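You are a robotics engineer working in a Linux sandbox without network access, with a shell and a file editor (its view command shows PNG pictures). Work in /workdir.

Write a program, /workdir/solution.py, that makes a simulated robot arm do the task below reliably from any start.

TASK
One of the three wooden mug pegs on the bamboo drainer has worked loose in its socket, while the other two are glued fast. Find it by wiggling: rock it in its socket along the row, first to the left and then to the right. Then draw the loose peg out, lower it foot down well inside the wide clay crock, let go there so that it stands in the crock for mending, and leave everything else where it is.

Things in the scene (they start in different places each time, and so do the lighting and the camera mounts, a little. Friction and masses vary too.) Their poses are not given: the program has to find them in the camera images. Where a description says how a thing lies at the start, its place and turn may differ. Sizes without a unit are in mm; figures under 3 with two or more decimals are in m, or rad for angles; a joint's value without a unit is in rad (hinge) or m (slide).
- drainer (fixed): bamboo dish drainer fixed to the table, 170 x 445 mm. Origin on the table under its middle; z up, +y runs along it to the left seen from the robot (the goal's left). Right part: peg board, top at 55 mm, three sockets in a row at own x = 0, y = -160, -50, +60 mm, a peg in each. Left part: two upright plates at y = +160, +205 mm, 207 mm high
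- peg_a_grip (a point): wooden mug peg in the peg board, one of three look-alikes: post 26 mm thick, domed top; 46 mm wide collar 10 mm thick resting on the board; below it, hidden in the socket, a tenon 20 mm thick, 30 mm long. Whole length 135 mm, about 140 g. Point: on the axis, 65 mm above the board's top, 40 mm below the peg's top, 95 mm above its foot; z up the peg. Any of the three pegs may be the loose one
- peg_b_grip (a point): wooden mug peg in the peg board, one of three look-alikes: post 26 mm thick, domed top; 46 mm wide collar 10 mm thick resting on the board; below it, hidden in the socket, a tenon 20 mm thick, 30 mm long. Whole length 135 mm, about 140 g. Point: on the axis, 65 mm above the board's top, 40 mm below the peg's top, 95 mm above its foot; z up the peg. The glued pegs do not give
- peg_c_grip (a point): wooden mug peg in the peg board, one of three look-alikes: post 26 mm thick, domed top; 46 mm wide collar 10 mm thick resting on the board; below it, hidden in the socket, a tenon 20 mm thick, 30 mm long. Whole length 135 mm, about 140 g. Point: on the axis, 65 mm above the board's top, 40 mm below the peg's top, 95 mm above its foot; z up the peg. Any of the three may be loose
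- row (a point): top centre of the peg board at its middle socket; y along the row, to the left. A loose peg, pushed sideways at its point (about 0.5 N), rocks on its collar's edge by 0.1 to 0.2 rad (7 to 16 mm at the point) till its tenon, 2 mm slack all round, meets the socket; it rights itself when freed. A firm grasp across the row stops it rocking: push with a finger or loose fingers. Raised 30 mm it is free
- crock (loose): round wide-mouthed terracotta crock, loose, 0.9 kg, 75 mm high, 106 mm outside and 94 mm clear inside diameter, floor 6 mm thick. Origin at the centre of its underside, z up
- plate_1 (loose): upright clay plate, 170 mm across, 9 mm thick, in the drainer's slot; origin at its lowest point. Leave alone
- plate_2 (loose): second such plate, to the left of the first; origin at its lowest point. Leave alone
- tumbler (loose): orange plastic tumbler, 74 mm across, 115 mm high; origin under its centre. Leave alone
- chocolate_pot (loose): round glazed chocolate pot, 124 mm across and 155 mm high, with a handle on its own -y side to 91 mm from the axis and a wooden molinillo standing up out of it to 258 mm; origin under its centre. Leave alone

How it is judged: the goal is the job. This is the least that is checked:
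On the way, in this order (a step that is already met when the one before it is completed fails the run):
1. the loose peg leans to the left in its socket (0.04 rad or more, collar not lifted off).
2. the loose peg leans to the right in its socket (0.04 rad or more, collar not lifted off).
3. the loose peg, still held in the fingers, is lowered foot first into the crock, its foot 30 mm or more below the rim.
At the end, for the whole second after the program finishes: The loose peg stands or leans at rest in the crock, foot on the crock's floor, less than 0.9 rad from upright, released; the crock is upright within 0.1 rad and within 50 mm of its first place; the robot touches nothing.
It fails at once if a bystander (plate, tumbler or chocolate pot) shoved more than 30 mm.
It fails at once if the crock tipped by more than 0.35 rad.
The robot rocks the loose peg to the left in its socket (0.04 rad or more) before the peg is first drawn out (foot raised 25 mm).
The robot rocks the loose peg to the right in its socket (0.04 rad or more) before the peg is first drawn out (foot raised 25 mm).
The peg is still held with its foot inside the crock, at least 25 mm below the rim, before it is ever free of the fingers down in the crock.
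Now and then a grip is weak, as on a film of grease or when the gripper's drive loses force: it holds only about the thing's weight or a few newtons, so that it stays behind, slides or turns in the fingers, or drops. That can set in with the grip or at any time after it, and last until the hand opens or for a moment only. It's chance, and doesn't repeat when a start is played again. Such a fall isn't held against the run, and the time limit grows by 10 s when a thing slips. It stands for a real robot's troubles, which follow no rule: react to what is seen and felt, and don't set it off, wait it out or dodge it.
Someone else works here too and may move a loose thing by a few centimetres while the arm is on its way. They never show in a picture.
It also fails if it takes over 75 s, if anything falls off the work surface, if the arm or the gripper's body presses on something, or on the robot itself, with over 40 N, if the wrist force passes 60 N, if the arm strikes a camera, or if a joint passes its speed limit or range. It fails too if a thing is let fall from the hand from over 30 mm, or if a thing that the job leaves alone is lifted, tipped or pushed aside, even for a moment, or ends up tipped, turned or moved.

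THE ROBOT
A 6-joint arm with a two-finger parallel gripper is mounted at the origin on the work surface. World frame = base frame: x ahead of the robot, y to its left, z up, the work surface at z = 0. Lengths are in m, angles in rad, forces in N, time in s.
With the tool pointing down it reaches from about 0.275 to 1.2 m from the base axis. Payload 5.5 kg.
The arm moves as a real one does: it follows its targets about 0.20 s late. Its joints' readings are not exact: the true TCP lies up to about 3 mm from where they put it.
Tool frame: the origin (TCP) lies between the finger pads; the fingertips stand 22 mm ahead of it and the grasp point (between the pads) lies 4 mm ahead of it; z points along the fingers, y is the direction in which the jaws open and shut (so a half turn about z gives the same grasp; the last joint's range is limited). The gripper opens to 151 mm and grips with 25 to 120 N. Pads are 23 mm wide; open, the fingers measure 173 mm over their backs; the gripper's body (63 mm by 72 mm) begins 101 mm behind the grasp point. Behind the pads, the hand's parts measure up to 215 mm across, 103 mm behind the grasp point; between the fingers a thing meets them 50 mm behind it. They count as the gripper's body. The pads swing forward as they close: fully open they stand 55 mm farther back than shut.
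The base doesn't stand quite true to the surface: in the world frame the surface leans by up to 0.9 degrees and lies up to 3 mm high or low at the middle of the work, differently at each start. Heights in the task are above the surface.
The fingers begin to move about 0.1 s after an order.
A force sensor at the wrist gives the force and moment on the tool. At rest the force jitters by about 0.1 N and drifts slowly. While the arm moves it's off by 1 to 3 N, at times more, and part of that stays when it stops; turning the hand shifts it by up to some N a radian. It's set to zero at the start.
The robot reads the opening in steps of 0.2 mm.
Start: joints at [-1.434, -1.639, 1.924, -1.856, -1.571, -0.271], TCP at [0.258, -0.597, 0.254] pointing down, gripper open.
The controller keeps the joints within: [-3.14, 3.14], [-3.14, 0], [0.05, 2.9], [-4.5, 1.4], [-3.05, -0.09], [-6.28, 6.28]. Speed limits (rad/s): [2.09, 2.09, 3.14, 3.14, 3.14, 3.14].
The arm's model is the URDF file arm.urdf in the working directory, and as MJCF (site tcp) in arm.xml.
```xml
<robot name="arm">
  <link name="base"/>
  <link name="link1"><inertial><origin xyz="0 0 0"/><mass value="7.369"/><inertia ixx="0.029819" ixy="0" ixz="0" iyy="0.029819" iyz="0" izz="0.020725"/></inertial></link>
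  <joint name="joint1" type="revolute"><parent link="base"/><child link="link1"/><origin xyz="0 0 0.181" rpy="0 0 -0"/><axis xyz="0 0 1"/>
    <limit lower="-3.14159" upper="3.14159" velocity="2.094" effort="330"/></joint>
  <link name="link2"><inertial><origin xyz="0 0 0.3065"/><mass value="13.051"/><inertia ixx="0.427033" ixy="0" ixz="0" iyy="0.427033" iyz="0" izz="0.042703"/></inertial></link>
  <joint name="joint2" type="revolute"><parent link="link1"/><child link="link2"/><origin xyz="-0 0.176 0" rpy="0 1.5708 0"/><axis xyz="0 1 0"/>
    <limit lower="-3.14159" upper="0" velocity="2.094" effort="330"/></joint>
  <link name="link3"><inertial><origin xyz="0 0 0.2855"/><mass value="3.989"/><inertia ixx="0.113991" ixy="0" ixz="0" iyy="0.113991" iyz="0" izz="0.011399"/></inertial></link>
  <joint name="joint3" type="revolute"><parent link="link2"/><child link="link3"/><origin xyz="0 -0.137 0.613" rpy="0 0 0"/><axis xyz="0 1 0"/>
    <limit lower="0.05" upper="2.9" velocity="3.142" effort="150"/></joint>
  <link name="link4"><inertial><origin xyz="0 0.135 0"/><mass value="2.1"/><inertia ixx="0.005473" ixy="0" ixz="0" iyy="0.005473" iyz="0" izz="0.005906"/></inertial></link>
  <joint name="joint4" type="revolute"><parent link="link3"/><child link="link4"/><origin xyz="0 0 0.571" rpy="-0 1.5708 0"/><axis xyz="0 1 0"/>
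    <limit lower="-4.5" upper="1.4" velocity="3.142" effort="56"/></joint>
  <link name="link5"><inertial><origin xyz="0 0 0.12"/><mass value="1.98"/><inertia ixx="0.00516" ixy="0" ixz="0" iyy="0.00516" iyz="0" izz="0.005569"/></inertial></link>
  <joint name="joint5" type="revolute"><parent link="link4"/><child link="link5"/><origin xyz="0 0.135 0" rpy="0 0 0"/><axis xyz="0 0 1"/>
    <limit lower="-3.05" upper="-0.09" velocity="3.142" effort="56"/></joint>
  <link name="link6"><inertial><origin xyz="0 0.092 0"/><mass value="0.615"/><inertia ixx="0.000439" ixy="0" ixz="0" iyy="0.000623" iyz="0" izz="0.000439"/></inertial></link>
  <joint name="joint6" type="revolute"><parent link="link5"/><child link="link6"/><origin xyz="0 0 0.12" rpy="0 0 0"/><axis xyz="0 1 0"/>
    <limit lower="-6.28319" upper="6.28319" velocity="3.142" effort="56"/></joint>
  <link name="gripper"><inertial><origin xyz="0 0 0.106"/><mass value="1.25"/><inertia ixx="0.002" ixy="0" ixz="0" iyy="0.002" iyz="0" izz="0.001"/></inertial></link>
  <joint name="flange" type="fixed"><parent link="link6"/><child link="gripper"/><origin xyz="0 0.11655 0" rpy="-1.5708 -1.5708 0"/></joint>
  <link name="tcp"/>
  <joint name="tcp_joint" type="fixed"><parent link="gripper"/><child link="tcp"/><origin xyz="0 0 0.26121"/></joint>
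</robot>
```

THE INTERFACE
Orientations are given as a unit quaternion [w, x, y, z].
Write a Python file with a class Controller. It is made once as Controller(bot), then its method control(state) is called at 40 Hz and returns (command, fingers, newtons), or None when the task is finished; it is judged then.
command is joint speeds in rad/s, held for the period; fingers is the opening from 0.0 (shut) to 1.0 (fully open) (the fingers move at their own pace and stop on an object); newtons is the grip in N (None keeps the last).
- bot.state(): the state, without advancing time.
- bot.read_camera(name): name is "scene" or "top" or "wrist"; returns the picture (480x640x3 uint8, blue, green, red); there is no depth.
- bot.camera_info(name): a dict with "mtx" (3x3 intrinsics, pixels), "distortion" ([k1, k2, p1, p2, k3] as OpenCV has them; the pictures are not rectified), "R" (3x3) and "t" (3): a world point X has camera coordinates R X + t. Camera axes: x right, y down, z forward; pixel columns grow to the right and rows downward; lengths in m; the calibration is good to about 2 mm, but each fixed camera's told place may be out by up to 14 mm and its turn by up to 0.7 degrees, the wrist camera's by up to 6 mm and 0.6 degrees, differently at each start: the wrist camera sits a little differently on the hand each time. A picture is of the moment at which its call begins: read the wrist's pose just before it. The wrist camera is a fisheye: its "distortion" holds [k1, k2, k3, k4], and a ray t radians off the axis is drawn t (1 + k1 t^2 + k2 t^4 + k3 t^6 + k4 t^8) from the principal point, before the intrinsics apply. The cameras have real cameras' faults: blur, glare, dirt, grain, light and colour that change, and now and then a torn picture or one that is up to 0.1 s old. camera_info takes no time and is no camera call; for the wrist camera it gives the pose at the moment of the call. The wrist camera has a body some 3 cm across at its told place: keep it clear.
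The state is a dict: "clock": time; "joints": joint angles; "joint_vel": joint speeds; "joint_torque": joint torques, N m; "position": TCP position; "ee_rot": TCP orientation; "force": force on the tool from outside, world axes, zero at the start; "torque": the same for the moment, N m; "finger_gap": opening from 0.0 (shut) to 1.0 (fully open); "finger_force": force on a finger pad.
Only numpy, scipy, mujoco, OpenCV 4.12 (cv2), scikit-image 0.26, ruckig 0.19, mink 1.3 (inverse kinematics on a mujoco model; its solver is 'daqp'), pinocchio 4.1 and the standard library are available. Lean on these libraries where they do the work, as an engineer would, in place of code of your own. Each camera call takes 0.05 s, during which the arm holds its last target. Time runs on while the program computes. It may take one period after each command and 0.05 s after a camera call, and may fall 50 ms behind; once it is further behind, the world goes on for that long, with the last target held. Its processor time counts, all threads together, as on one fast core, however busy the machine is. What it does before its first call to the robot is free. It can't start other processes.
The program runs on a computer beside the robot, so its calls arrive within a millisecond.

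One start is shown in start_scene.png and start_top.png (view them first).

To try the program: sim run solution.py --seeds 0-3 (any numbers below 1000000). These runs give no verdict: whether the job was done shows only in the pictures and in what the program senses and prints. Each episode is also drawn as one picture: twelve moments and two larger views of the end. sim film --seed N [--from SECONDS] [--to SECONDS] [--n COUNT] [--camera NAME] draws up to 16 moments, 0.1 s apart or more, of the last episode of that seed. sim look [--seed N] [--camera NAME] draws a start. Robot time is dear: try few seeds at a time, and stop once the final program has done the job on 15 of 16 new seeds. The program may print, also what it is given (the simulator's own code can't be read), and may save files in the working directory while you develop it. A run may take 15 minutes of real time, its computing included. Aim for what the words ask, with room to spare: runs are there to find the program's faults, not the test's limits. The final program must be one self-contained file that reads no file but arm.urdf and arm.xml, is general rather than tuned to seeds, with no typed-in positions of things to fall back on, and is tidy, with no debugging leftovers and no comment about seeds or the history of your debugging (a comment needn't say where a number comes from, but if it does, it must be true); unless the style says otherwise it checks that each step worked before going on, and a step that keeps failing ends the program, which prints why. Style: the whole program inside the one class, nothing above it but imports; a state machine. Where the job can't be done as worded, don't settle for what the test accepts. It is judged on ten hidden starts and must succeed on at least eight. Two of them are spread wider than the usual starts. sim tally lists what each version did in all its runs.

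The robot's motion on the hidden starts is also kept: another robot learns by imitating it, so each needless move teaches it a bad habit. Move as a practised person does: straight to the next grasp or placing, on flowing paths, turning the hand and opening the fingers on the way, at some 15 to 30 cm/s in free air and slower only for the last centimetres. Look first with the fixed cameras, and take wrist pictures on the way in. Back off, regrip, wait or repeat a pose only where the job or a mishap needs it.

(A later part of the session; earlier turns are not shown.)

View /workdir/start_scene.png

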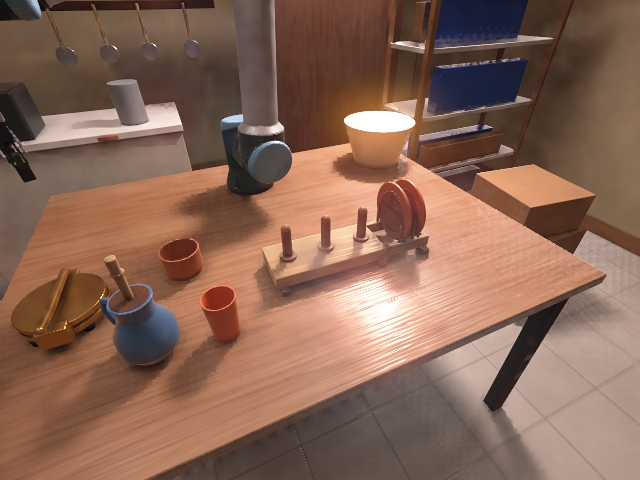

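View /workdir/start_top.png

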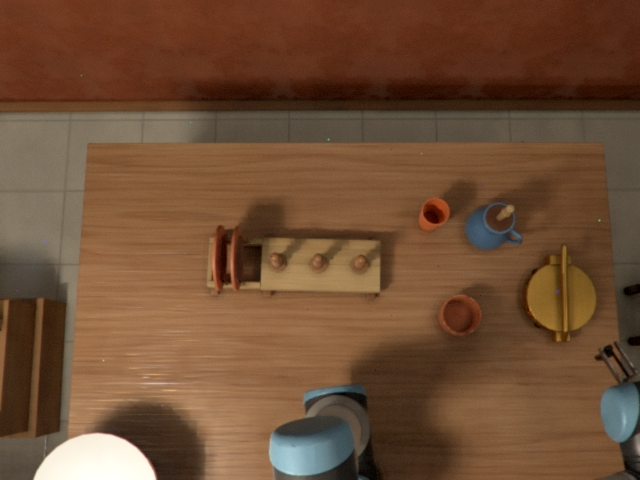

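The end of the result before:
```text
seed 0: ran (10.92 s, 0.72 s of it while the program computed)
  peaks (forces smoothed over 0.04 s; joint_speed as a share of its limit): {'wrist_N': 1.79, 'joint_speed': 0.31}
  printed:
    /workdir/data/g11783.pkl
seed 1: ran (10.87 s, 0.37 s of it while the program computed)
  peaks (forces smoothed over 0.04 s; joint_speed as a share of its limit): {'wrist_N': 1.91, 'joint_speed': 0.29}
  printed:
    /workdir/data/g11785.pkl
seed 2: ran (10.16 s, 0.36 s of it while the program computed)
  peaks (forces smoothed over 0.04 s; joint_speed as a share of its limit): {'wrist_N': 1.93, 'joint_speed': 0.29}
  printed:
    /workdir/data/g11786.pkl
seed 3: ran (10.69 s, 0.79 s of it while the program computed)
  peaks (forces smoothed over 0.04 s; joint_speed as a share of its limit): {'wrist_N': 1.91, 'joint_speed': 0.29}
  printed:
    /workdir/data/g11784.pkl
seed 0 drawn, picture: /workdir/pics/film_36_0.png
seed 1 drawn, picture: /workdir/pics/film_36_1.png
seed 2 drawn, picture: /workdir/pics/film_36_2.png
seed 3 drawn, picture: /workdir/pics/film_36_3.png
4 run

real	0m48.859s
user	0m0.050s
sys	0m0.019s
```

```bash
cd /workdir; cat > dev/d.py <<'E'
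import pickle,numpy as np,cv2
np.set_printoptions(precision=4,suppress=True,linewidth=200)
d=pickle.load(open('data/e1.pkl','rb'))
for k,(st,p,q,v) in enumerate(d['log']):
    if k<50 or k%8==0: print(round(st['clock'],3),p[:3],st['position'],(q-st['joints'])[:3],round(v[0],3),st['joint_vel'][0].round(3),st['force'].round(1),round(st['finger_gap'],3),st['finger_force'])
L=[]
for s in (1,0):
  d=pickle.load(open(f'data/e{s}.pkl','rb'))
  W=[p for p in d['pics'] if p[0]=='wrist'];print(len(W),[(round(p[1]['clock'],2),p[1]['position'].round(2).tolist()) for p in W])
  L+=[W[i][3] for i in (3,4,-8,-7,-6,-1)]
cv2.imwrite('dev/m.png',np.vstack([np.hstack(L[i:i+3]) for i in range(0,12,3)]))
E
python dev/d.py
```

View /workdir/dev/m.png

View /workdir/pics/film_36_1.png

```text
0.0 [ 0.2578 -0.5967  0.254 ] [ 0.2578 -0.5967  0.254 ] [ 0. -0.  0.] 0.001 -0.001 [0. 0. 0.] 0.999 0.0
0.542 [ 0.2579 -0.5966  0.254 ] [ 0.2578 -0.5967  0.254 ] [ 0.0002 -0.0002  0.0002] 0.007 -0.001 [ 0.   0.1 -0. ] 0.999 0.0
0.567 [ 0.2581 -0.5962  0.254 ] [ 0.2578 -0.5967  0.254 ] [ 0.0007 -0.0007  0.0006] 0.018 0.0 [0. 0. 0.] 0.999 0.0
0.592 [ 0.2586 -0.5954  0.254 ] [ 0.2578 -0.5967  0.254 ] [ 0.0016 -0.0016  0.0014] 0.036 -0.0 [-0.1 -0.  -0. ] 0.999 0.0
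0.617 [ 0.2593 -0.5941  0.2541] [ 0.2578 -0.5967  0.254 ] [ 0.003  -0.003   0.0027] 0.059 0.001 [-0. -0.  0.] 0.999 0.0
0.642 [ 0.2604 -0.5924  0.2541] [ 0.2578 -0.5967  0.254 ] [ 0.005  -0.0051  0.0045] 0.082 0.003 [-0.1 -0.1  0.1] 0.986 0.0
0.667 [ 0.2617 -0.5901  0.2542] [ 0.2579 -0.5966  0.254 ] [ 0.0076 -0.0077  0.0068] 0.106 0.005 [-0.3 -0.2 -0.1] 0.971 0.0
0.692 [ 0.2634 -0.5874  0.2542] [ 0.258  -0.5964  0.254 ] [ 0.0107 -0.0107  0.0094] 0.131 0.009 [-0.3 -0.4 -0.2] 0.953 0.0
0.717 [ 0.2653 -0.5841  0.2543] [ 0.2581 -0.5961  0.254 ] [ 0.0142 -0.0141  0.0124] 0.156 0.018 [-0.4 -0.6 -0.4] 0.934 0.0
0.742 [ 0.2676 -0.5804  0.2544] [ 0.2585 -0.5956  0.254 ] [ 0.0181 -0.0179  0.0156] 0.181 0.03 [-0.7 -0.6 -0.4] 0.913 0.0
0.767 [ 0.2701 -0.5761  0.2545] [ 0.2589 -0.5948  0.254 ] [ 0.0224 -0.0219  0.019 ] 0.208 0.043 [-0.5 -0.6 -0.4] 0.89 0.0
0.792 [ 0.273  -0.5714  0.2546] [ 0.2596 -0.5937  0.2541] [ 0.027  -0.026   0.0226] 0.235 0.06 [-0.8 -0.8 -0.1] 0.867 0.0
0.867 [ 0.2761 -0.5661  0.2547] [ 0.2628 -0.5884  0.2542] [ 0.0272 -0.0257  0.0221] 0.263 0.104 [-0.2  0.2 -0.5] 0.787 0.0
0.892 [ 0.2796 -0.5604  0.2549] [ 0.2641 -0.5862  0.2542] [ 0.0319 -0.0297  0.0253] 0.292 0.099 [0.3 0.6 0. ] 0.758 0.0
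0.917 [ 0.2833 -0.5542  0.255 ] [ 0.2654 -0.5842  0.2543] [ 0.0375 -0.0342  0.0291] 0.321 0.099 [-0.6 -0.1 -0.1] 0.728 0.0
0.942 [ 0.2872 -0.5476  0.2552] [ 0.2667 -0.582   0.2544] [ 0.0434 -0.0389  0.0328] 0.346 0.114 [-1.  -0.5 -0.2] 0.696 0.0
0.967 [ 0.2914 -0.5407  0.2554] [ 0.2682 -0.5794  0.2544] [ 0.0494 -0.0433  0.0364] 0.365 0.136 [-0.5 -1.1 -0.3] 0.664 0.0
0.992 [ 0.2955 -0.5337  0.2555] [ 0.27   -0.5764  0.2545] [ 0.0552 -0.0474  0.0394] 0.379 0.164 [-0.8 -1.7  0.1] 0.629 0.0
1.017 [ 0.2997 -0.5267  0.2557] [ 0.2722 -0.5729  0.2545] [ 0.0604 -0.0507  0.0418] 0.386 0.192 [-0.9 -2.1  0.2] 0.594 0.0
1.042 [ 0.3039 -0.5197  0.2559] [ 0.2747 -0.5688  0.2546] [ 0.0651 -0.0533  0.0435] 0.393 0.221 [-1.2 -1.8  0.5] 0.561 0.0
1.067 [ 0.3081 -0.5127  0.256 ] [ 0.2775 -0.5642  0.2547] [ 0.0693 -0.0553  0.0448] 0.4 0.248 [-1.6 -1.6 -0.3] 0.534 0.0
1.092 [ 0.3123 -0.5057  0.2562] [ 0.2806 -0.5592  0.2549] [ 0.0729 -0.0567  0.0456] 0.407 0.274 [-1.6 -0.7 -0.1] 0.507 0.0
1.117 [ 0.3165 -0.4987  0.2564] [ 0.2839 -0.5538  0.2551] [ 0.0761 -0.0576  0.0459] 0.414 0.296 [-1.2 -1.2 -0.6] 0.481 0.0
1.142 [ 0.3207 -0.4917  0.2565] [ 0.2874 -0.5481  0.2552] [ 0.079  -0.058   0.0459] 0.421 0.317 [-1.4 -0.7 -1.1] 0.455 0.0
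1.217 [ 0.3249 -0.4847  0.2567] [ 0.2987 -0.5296  0.2558] [ 0.0643 -0.0449  0.035 ] 0.428 0.339 [ 1.   1.7 -0.3] 0.375 0.0
1.242 [ 0.3291 -0.4777  0.2569] [ 0.3022 -0.5238  0.2559] [ 0.0672 -0.0452  0.035 ] 0.435 0.303 [ 1.3  2.3 -0.3] 0.348 0.0
1.267 [ 0.3333 -0.4707  0.2571] [ 0.3053 -0.5186  0.2561] [ 0.0709 -0.0461  0.0353] 0.442 0.283 [0.7 1.2 0.2] 0.322 0.0
1.292 [ 0.3375 -0.4637  0.2572] [ 0.3083 -0.5136  0.2562] [ 0.0751 -0.0471  0.0357] 0.449 0.285 [-0.3 -0.3  0.9] 0.304 0.0
1.317 [ 0.3417 -0.4567  0.2574] [ 0.3113 -0.5086  0.2563] [ 0.0792 -0.048   0.0361] 0.457 0.301 [-0.4 -0.7  0.9] 0.3 0.0
1.342 [ 0.3459 -0.4497  0.2576] [ 0.3144 -0.5033  0.2564] [ 0.083  -0.0485  0.0361] 0.464 0.318 [ 0.1 -0.7  0.6] 0.3 0.0
1.367 [ 0.3501 -0.4427  0.2577] [ 0.3178 -0.4978  0.2566] [ 0.0865 -0.0488  0.036 ] 0.471 0.341 [ 0.2 -0.2  0.8] 0.3 0.0
1.392 [ 0.3543 -0.4357  0.2579] [ 0.3213 -0.492   0.2567] [ 0.0897 -0.0487  0.0356] 0.478 0.362 [ 0.4 -0.1 -0.2] 0.3 0.0
1.417 [ 0.3585 -0.4287  0.2581] [ 0.3249 -0.486   0.2568] [ 0.0926 -0.0484  0.035 ] 0.485 0.38 [ 0.4 -0.5 -0.2] 0.3 0.0
1.442 [ 0.3627 -0.4217  0.2582] [ 0.3287 -0.4797  0.257 ] [ 0.0952 -0.0477  0.0342] 0.492 0.397 [ 1.4  0.2 -0.8] 0.3 0.0
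1.467 [ 0.3669 -0.4147  0.2584] [ 0.3326 -0.4734  0.2572] [ 0.0975 -0.0469  0.0333] 0.5 0.411 [ 0.3  0.5 -0.9] 0.3 0.0
1.492 [ 0.371  -0.4077  0.2586] [ 0.3365 -0.4668  0.2573] [ 0.0997 -0.0459  0.0322] 0.507 0.426 [-0.2  0.1  0.4] 0.3 0.0
1.567 [ 0.3752 -0.4007  0.2588] [ 0.3486 -0.4469  0.2578] [ 0.0796 -0.0339  0.0234] 0.514 0.431 [ 1.1  2.4 -0.4] 0.3 0.0
1.592 [ 0.3794 -0.3937  0.2589] [ 0.3522 -0.4409  0.258 ] [ 0.0825 -0.0333  0.0229] 0.521 0.382 [ 1.   3.8 -0.6] 0.3 0.0
1.617 [ 0.3836 -0.3867  0.2591] [ 0.3554 -0.4354  0.2582] [ 0.0865 -0.0331  0.0225] 0.527 0.353 [-0.2  2.2 -0.9] 0.3 0.0
1.642 [ 0.3878 -0.3797  0.2593] [ 0.3584 -0.4303  0.2583] [ 0.091  -0.033   0.0222] 0.534 0.355 [-0.9  1.4 -0.5] 0.3 0.0
1.667 [ 0.392  -0.3727  0.2594] [ 0.3615 -0.4251  0.2583] [ 0.0955 -0.0328  0.0218] 0.541 0.37 [-1.4  0.5 -0.2] 0.3 0.0
1.692 [ 0.3962 -0.3657  0.2596] [ 0.3647 -0.4197  0.2585] [ 0.0997 -0.0324  0.0213] 0.547 0.392 [-0.7 -0.8 -0.2] 0.3 0.0
1.717 [ 0.4004 -0.3587  0.2598] [ 0.3681 -0.4141  0.2586] [ 0.1035 -0.0318  0.0206] 0.554 0.413 [-1.  -0.9 -0.4] 0.3 0.0
1.742 [ 0.4046 -0.3517  0.2599] [ 0.3716 -0.4082  0.2587] [ 0.1068 -0.0309  0.0198] 0.56 0.437 [-1.1 -0.2 -0.7] 0.3 0.0
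1.767 [ 0.4088 -0.3447  0.2601] [ 0.3753 -0.4022  0.2588] [ 0.1098 -0.0298  0.0188] 0.566 0.456 [-1.1  0.   0.1] 0.3 0.0
1.792 [ 0.413  -0.3377  0.2603] [ 0.3791 -0.3959  0.259 ] [ 0.1124 -0.0286  0.0178] 0.572 0.474 [-1.3  0.6  0.4] 0.3 0.0
1.817 [ 0.4172 -0.3307  0.2604] [ 0.3829 -0.3895  0.2591] [ 0.1148 -0.0271  0.0167] 0.578 0.492 [0.1 0.6 0.6] 0.3 0.0
1.842 [ 0.4214 -0.3237  0.2606] [ 0.3869 -0.383   0.2593] [ 0.1169 -0.0256  0.0155] 0.583 0.507 [0.1 0.3 1.6] 0.3 0.0
1.917 [ 0.4256 -0.3167  0.2608] [ 0.399  -0.363   0.2598] [ 0.0927 -0.0175  0.0103] 0.588 0.503 [1.5 2.  0.8] 0.3 0.0
1.942 [ 0.4298 -0.3097  0.261 ] [ 0.4025 -0.3569  0.2599] [ 0.0957 -0.0163  0.0094] 0.594 0.446 [ 3.   3.8 -0.3] 0.3 0.0
2.117 [ 0.4591 -0.2607  0.2621] [ 0.4256 -0.3182  0.2608] [ 0.1233 -0.0072  0.0025] 0.622 0.52 [-0.6  0.1 -0.4] 0.3 0.0
2.367 [ 0.4927 -0.2047  0.2635] [ 0.4621 -0.2572  0.2623] [ 0.1172  0.0085 -0.0081] 0.636 0.47 [0.2 0.1 0.4] 0.3 0.0
2.617 [ 0.5263 -0.1487  0.2648] [ 0.4995 -0.1953  0.2638] [ 0.1039  0.0197 -0.0159] 0.63 0.579 [2.1 2.3 1.3] 0.3 0.0
2.817 [ 0.5598 -0.0927  0.2662] [ 0.5262 -0.1504  0.2649] [ 0.1263  0.0374 -0.03  ] 0.605 0.553 [-0.7 -0.6  0.9] 0.3 0.0
3.067 [ 0.5934 -0.0367  0.2676] [ 0.5626 -0.0895  0.2664] [ 0.1093  0.045  -0.0374] 0.567 0.453 [-0.8 -0.3 -0.3] 0.3 0.0
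3.317 [0.6267 0.0189 0.2689] [ 0.6    -0.0275  0.268 ] [ 0.0887  0.0466 -0.0411] 0.502 0.508 [ 1.   2.1 -0.5] 0.3 0.0
3.517 [0.6493 0.0565 0.2698] [0.6258 0.016  0.2691] [ 0.0728  0.0447 -0.0414] 0.206 0.401 [-1.3  0.6  0.2] 0.3 0.0
3.767 [0.6539 0.0642 0.27  ] [0.6485 0.0549 0.2699] [ 0.0161  0.0107 -0.01  ] 0.0 0.137 [ 0.8  1.9 -0.4] 0.3 0.0
4.017 [0.6539 0.0642 0.2587] [0.6535 0.0634 0.2683] [0.0013 0.0052 0.0124] 0.0 0.014 [0.1 0.8 0.2] 0.3 0.0
4.267 [0.6539 0.0642 0.2387] [0.654  0.0641 0.2542] [0.0001 0.008  0.0209] 0.0 0.001 [ 0.7  0.4 -0.1] 0.3 0.0
4.517 [0.6539 0.0642 0.2187] [0.654  0.0642 0.2346] [0.     0.0091 0.0208] 0.0 0.001 [ 0.7  0.6 -0.1] 0.3 0.0
4.767 [0.6539 0.0642 0.2013] [0.654  0.0642 0.2148] [-0.      0.0086  0.017 ] 0.0 0.001 [ 0.4  0.4 -0.2] 0.3 0.0
4.967 [0.6539 0.0642 0.2   ] [0.6537 0.0642 0.2032] [0.     0.0021 0.0041] -0.0 -0.001 [ 0.1 -0.  -0.5] 0.3 0.0
5.167 [0.6539 0.0642 0.2   ] [0.6538 0.0642 0.2004] [0.     0.0003 0.0005] -0.0 -0.001 [0.2 0.6 0.2] 0.3 0.0
5.467 [0.6536 0.0655 0.2   ] [0.6539 0.0642 0.2   ] [ 0.002  -0.0002  0.0002] 0.046 -0.001 [0.1 0.7 0.3] 0.3 0.0
5.667 [0.6488 0.0894 0.2   ] [0.6533 0.0672 0.2   ] [ 0.0336 -0.0032  0.0031] 0.281 0.077 [ 0.4 -0.7 -0. ] 0.3 0.0
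5.867 [0.6407 0.1292 0.2   ] [0.6489 0.0895 0.2   ] [ 0.0613 -0.0026  0.0024] 0.312 0.252 [ 0.5 -0.2 -0. ] 0.3 0.0
6.067 [0.6336 0.1639 0.2   ] [0.6415 0.1264 0.2   ] [ 0.0588  0.0011 -0.001 ] 0.191 0.301 [ 0.7 -0.   0.9] 0.3 0.0
6.267 [0.632 0.172 0.2  ] [0.6348 0.1589 0.2   ] [ 0.0207  0.001  -0.0009] 0.0 0.176 [-0.2  1.8  0.4] 0.3 0.0
6.467 [0.632 0.172 0.2  ] [0.6324 0.1702 0.2   ] [ 0.0029  0.0002 -0.0002] 0.0 0.031 [ 0.1  0.9 -0.2] 0.3 0.0
6.667 [0.632 0.172 0.2  ] [0.632  0.1718 0.2   ] [ 0.0003  0.     -0.    ] -0.001 0.004 [0.3 0.5 0.2] 0.3 0.0
6.967 [0.6298 0.1594 0.2006] [0.6319 0.1714 0.2   ] [-0.019  -0.009   0.0076] -0.208 -0.026 [0.4 1.3 0.3] 0.3 0.0
7.217 [0.6224 0.116  0.2027] [0.6291 0.1546 0.2008] [-0.0632 -0.0268  0.0216] -0.454 -0.179 [ 0.5  2.1 -0.5] 0.3 0.0
7.467 [0.6128 0.06   0.2053] [0.6209 0.1045 0.2033] [-0.0756 -0.026   0.0195] -0.48 -0.406 [ 0.5 -1.6  1. ] 0.3 0.0
7.667 [0.6032 0.004  0.208 ] [0.6134 0.0608 0.2054] [-0.0986 -0.0254  0.0172] -0.488 -0.422 [ 0.  -0.2 -0.1] 0.3 0.0
7.917 [ 0.5936 -0.052   0.2107] [ 0.603  -0.0001  0.2082] [-0.0909 -0.0145  0.0078] -0.488 -0.368 [-0.6  0.7  0.6] 0.3 0.0
8.167 [ 0.584  -0.108   0.2133] [ 0.5925 -0.0622  0.2112] [-0.0792 -0.0048 -0.    ] -0.477 -0.442 [ 0.3 -1.7 -0.1] 0.3 0.0
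8.367 [ 0.5744 -0.164   0.216 ] [ 0.5847 -0.1069  0.2133] [-0.0958  0.0037 -0.0081] -0.459 -0.42 [-0.2  1.3  0.6] 0.3 0.0
8.617 [ 0.5652 -0.2174  0.2185] [ 0.5742 -0.1679  0.2162] [-0.0791  0.0118 -0.0144] -0.356 -0.343 [ 0.4  1.9 -0.8] 0.3 0.0
8.867 [ 0.5604 -0.2454  0.2199] [ 0.5649 -0.2217  0.2188] [-0.0364  0.0082 -0.0091] -0.104 -0.261 [-0.5 -1.7  0. ] 0.3 0.0
9.067 [ 0.56  -0.248  0.22 ] [ 0.5611 -0.2423  0.2197] [-0.0087  0.0021 -0.0023] -0.0 -0.082 [ 0.2 -0.3 -0. ] 0.3 0.0
9.267 [ 0.56  -0.248  0.22 ] [ 0.5601 -0.2473  0.22  ] [-0.0011  0.0003 -0.0003] 0.0 -0.012 [0.2 0.5 0. ] 0.3 0.0
23 [(0.1, [0.26, -0.6, 0.25]), (0.79, [0.26, -0.59, 0.25]), (1.14, [0.29, -0.55, 0.26]), (1.49, [0.34, -0.47, 0.26]), (1.84, [0.39, -0.38, 0.26]), (2.19, [0.44, -0.3, 0.26]), (2.54, [0.49, -0.22, 0.26]), (2.89, [0.54, -0.13, 0.27]), (3.24, [0.59, -0.05, 0.27]), (3.59, [0.63, 0.03, 0.27]), (3.94, [0.65, 0.06, 0.27]), (4.19, [0.65, 0.06, 0.26]), (4.44, [0.65, 0.06, 0.24]), (4.69, [0.65, 0.06, 0.22]), (5.29, [0.65, 0.06, 0.2]), (6.67, [0.63, 0.17, 0.2]), (7.04, [0.63, 0.17, 0.2]), (7.39, [0.62, 0.12, 0.2]), (7.74, [0.61, 0.04, 0.21]), (8.09, [0.6, -0.04, 0.21]), (8.44, [0.58, -0.13, 0.21]), (8.79, [0.57, -0.21, 0.22]), (9.42, [0.56, -0.25, 0.22])]
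22 [(0.1, [0.26, -0.6, 0.25]), (1.14, [0.26, -0.59, 0.25]), (1.49, [0.28, -0.55, 0.26]), (1.84, [0.31, -0.47, 0.26]), (2.19, [0.35, -0.38, 0.26]), (2.54, [0.38, -0.3, 0.26]), (2.89, [0.42, -0.21, 0.26]), (3.24, [0.45, -0.13, 0.27]), (3.59, [0.49, -0.05, 0.27]), (3.97, [0.5, -0.02, 0.27]), (4.22, [0.5, -0.02, 0.26]), (4.47, [0.5, -0.02, 0.24]), (4.72, [0.5, -0.02, 0.22]), (5.32, [0.5, -0.02, 0.2]), (6.69, [0.52, 0.09, 0.2]), (7.07, [0.52, 0.09, 0.2]), (7.42, [0.52, 0.04, 0.2]), (7.77, [0.51, -0.04, 0.21]), (8.12, [0.49, -0.12, 0.21]), (8.47, [0.48, -0.21, 0.21]), (8.82, [0.47, -0.29, 0.22]), (9.47, [0.46, -0.34, 0.22])]
```

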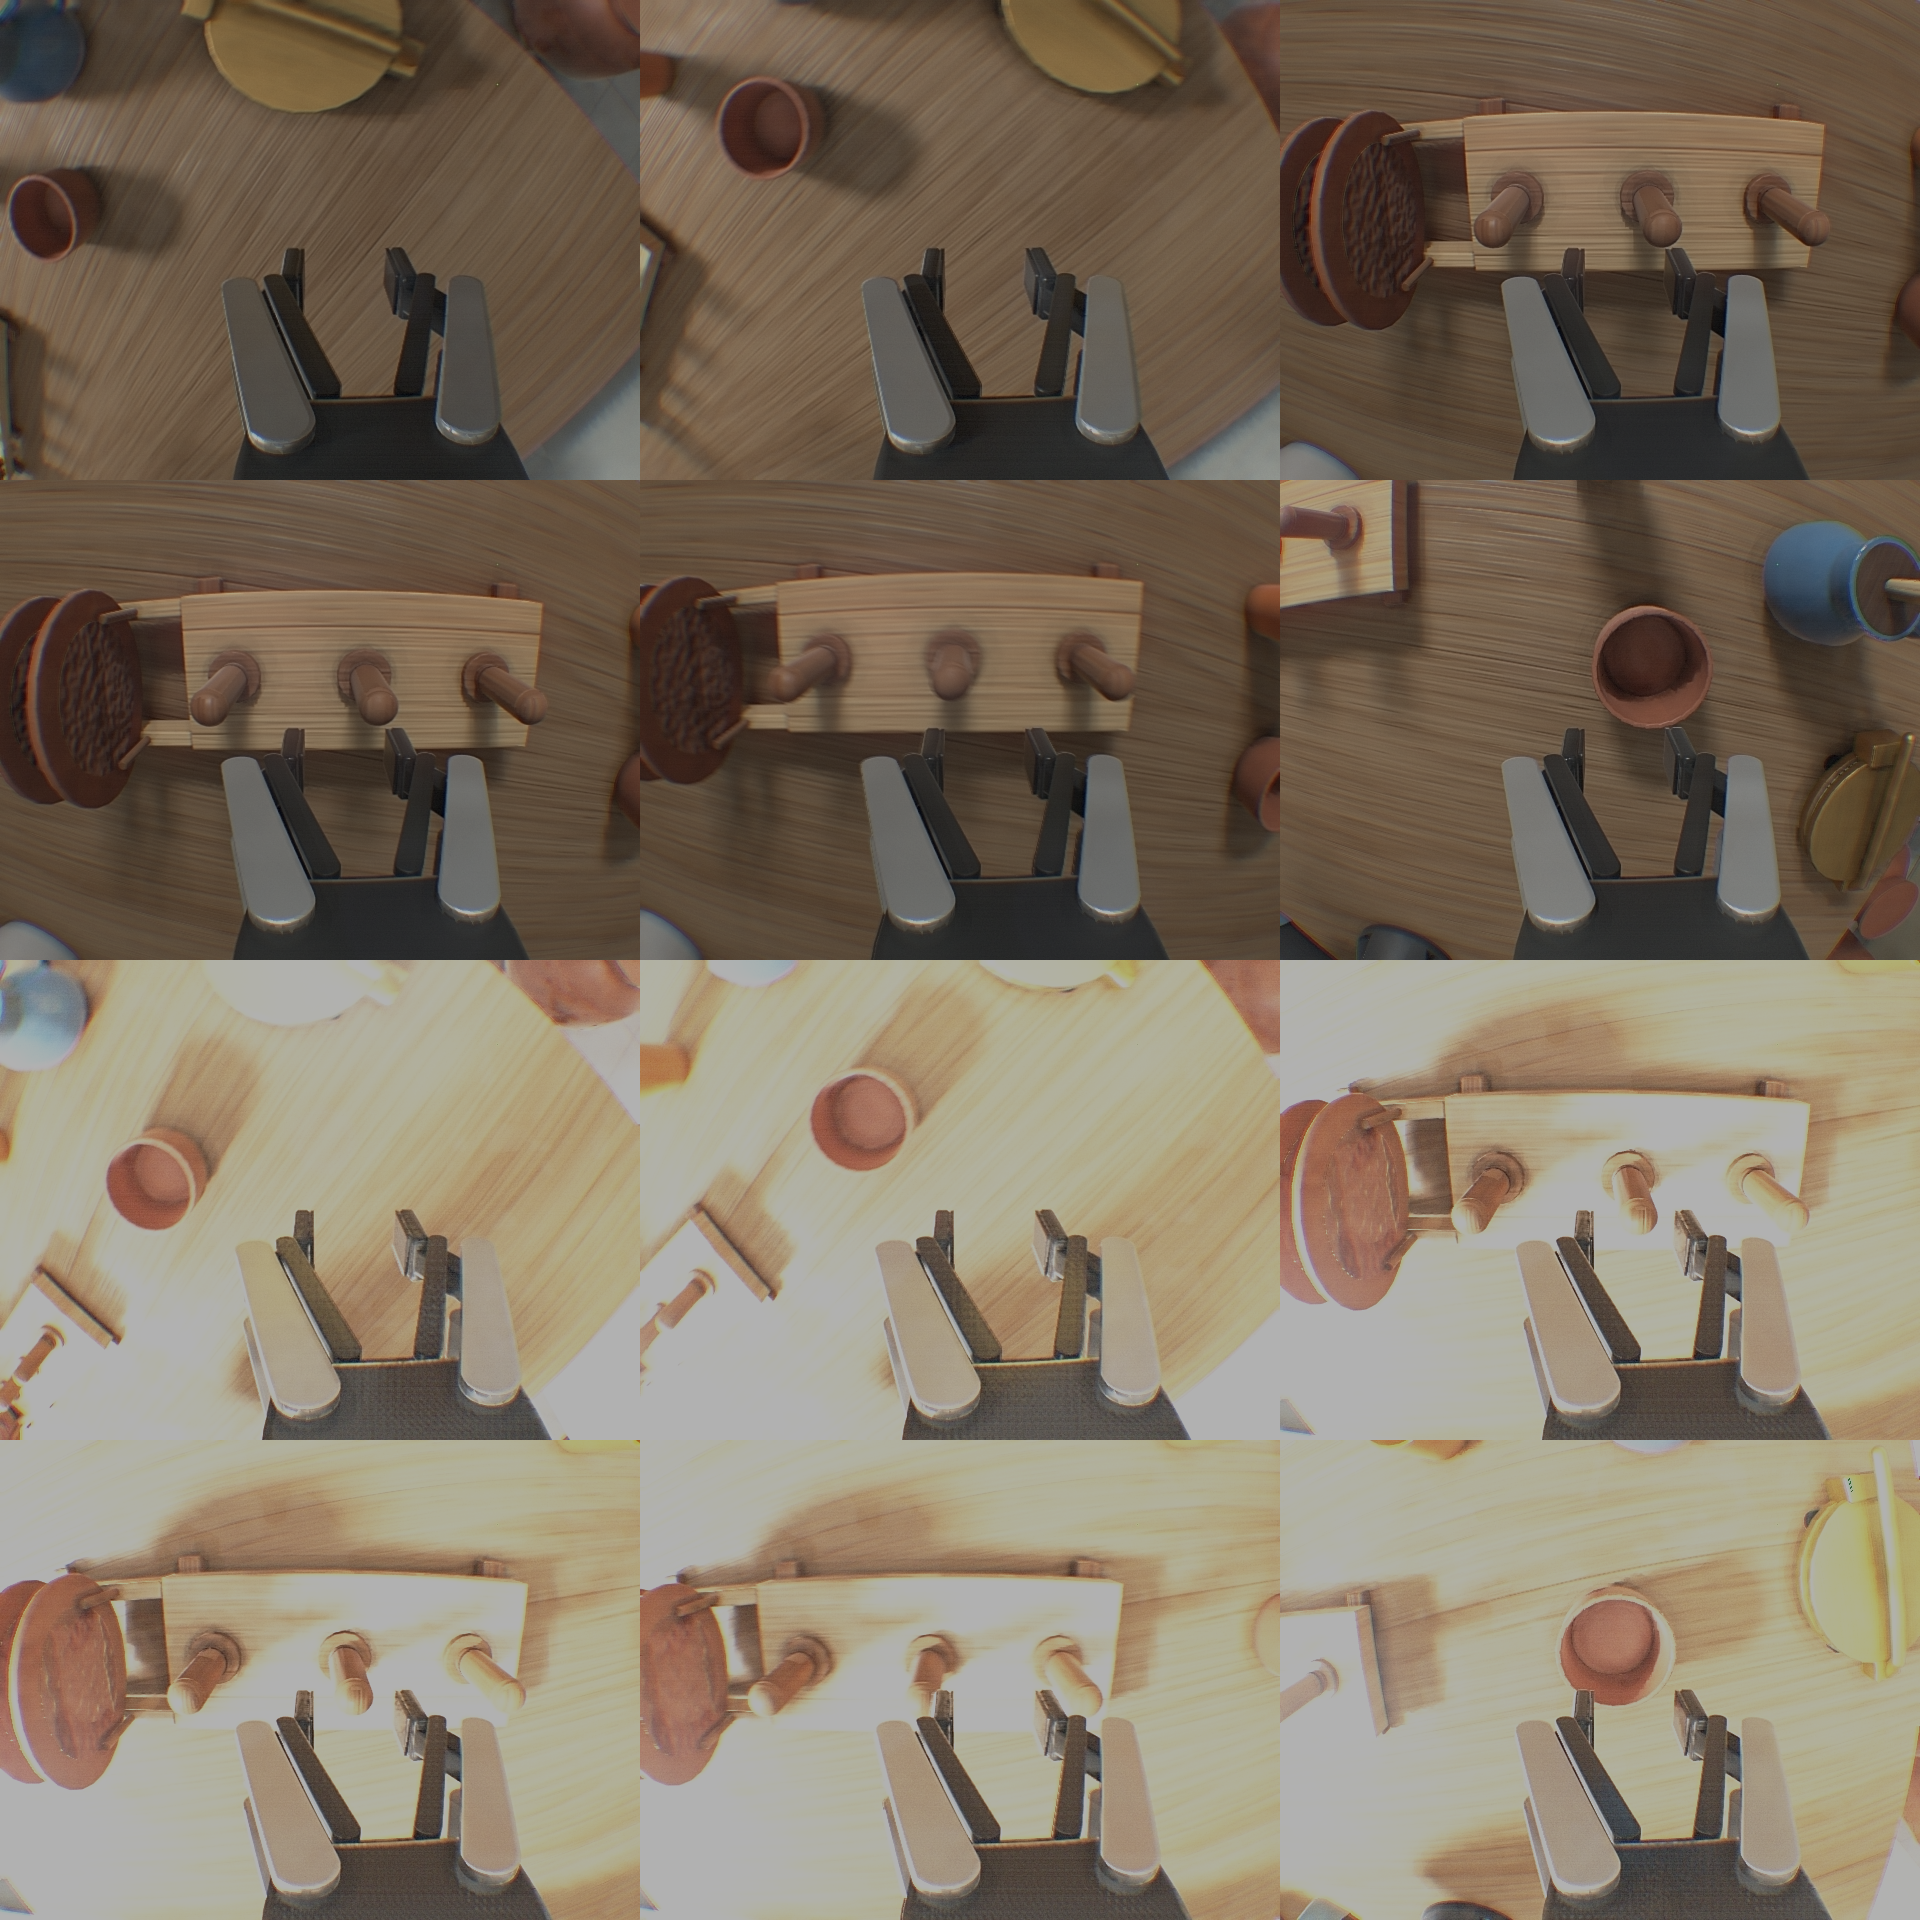

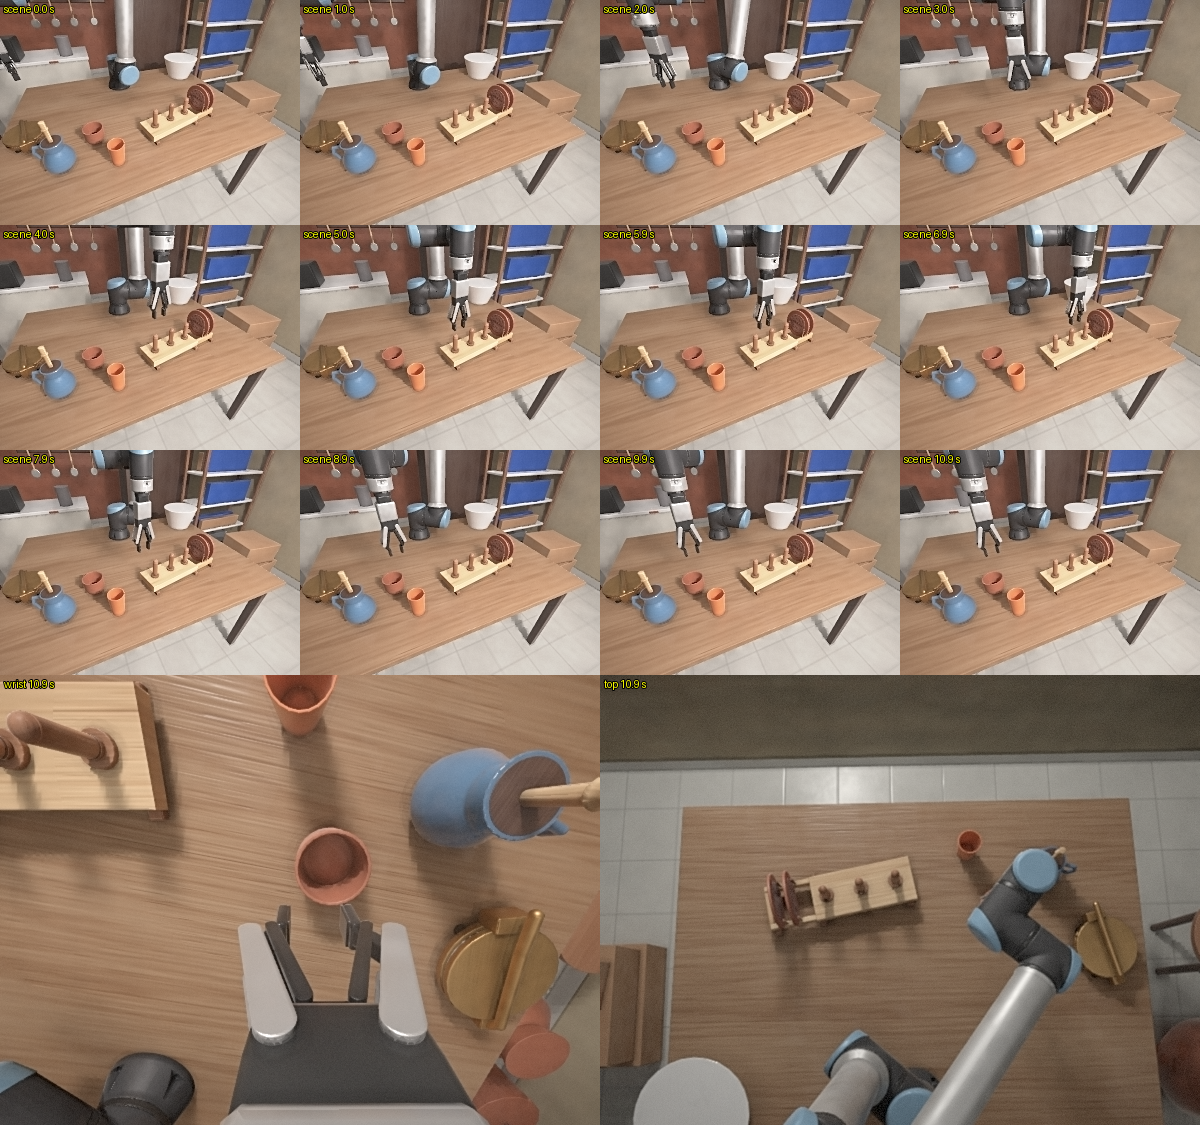

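```bash
cd /workdir; cat > dev/u.py <<'E'
import pickle,numpy as np,cv2
from scipy.spatial.transform import Rotation as Ro
np.set_printoptions(precision=4,suppress=True,linewidth=200)
def projw(c,P):
    X=P@c['R'].T+c['t'];r=np.linalg.norm(X[...,:2],axis=-1,keepdims=True);t=np.arctan2(r,X[...,2:]);k=c['distortion']
    x=X[...,:2]/r*t*(1+k[0]*t*t);K=c['mtx'];return (x*[K[0,0],K[1,1]]+K[:2,2]).astype(np.float32)
def tool(st): return Ro.from_quat(st['ee_rot'],scalar_first=True).as_matrix(),st['position']
E
cat > dev/d.py <<'E'
from u import *
L=[]
for s in range(4):
  d=pickle.load(open(f'data/e{s}.pkl','rb'))
  W=[p for p in d['pics'] if p[0]=='wrist']
  im=np.median([w[3] for w in W[3:]],axis=0).astype(np.uint8)
  _,st,c,_=W[-1];R,p=tool(st);g=st['finger_gap']*.151/2
  o=cv2.resize(im[225:345,260:460],None,fx=4.5,fy=4.5,interpolation=cv2.INTER_CUBIC);o=(255*(o/o.max())**.7).astype(np.uint8)
  for sy in(-1,1):
    P=np.array([[-.0115,sy*g,.022],[.0115,sy*g,.022],[.0115,sy*g,-.014],[-.0115,sy*g,-.014]])
    uv=(projw(c,P@R.T+p)-[260,225]+.5)*4.5-.5
    cv2.polylines(o,[uv.round().astype(np.int32)],True,(0,255,0))
  L.append(o)
A=[]
for s in range(32):
  d=pickle.load(open(f'data/s{s}.pkl','rb'));A.append(d['wrist'][1][1])
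im=np.mean(A,0).astype(np.uint8);c=d['wrist'][0][0];R,p=tool(d['state']);g=.0755
for x0 in(80,440):
  o=cv2.resize(im[250:370,x0:x0+200],None,fx=4.5,fy=4.5,interpolation=cv2.INTER_CUBIC)
  for sy in(-1,1):
    P=np.array([[-.0115,sy*g,.022],[.0115,sy*g,.022],[.0115,sy*g,-.014],[-.0115,sy*g,-.014]])-[0,0,.055]
    uv=(projw(c,P@R.T+p)-[x0,250]+.5)*4.5-.5
    cv2.polylines(o,[uv.round().astype(np.int32)],True,(0,255,0))
  L.append(o)
cv2.imwrite('dev/m.png',np.vstack([np.hstack(L[i:i+2]) for i in range(0,6,2)]))
E
python dev/d.py
```

View /workdir/dev/m.png

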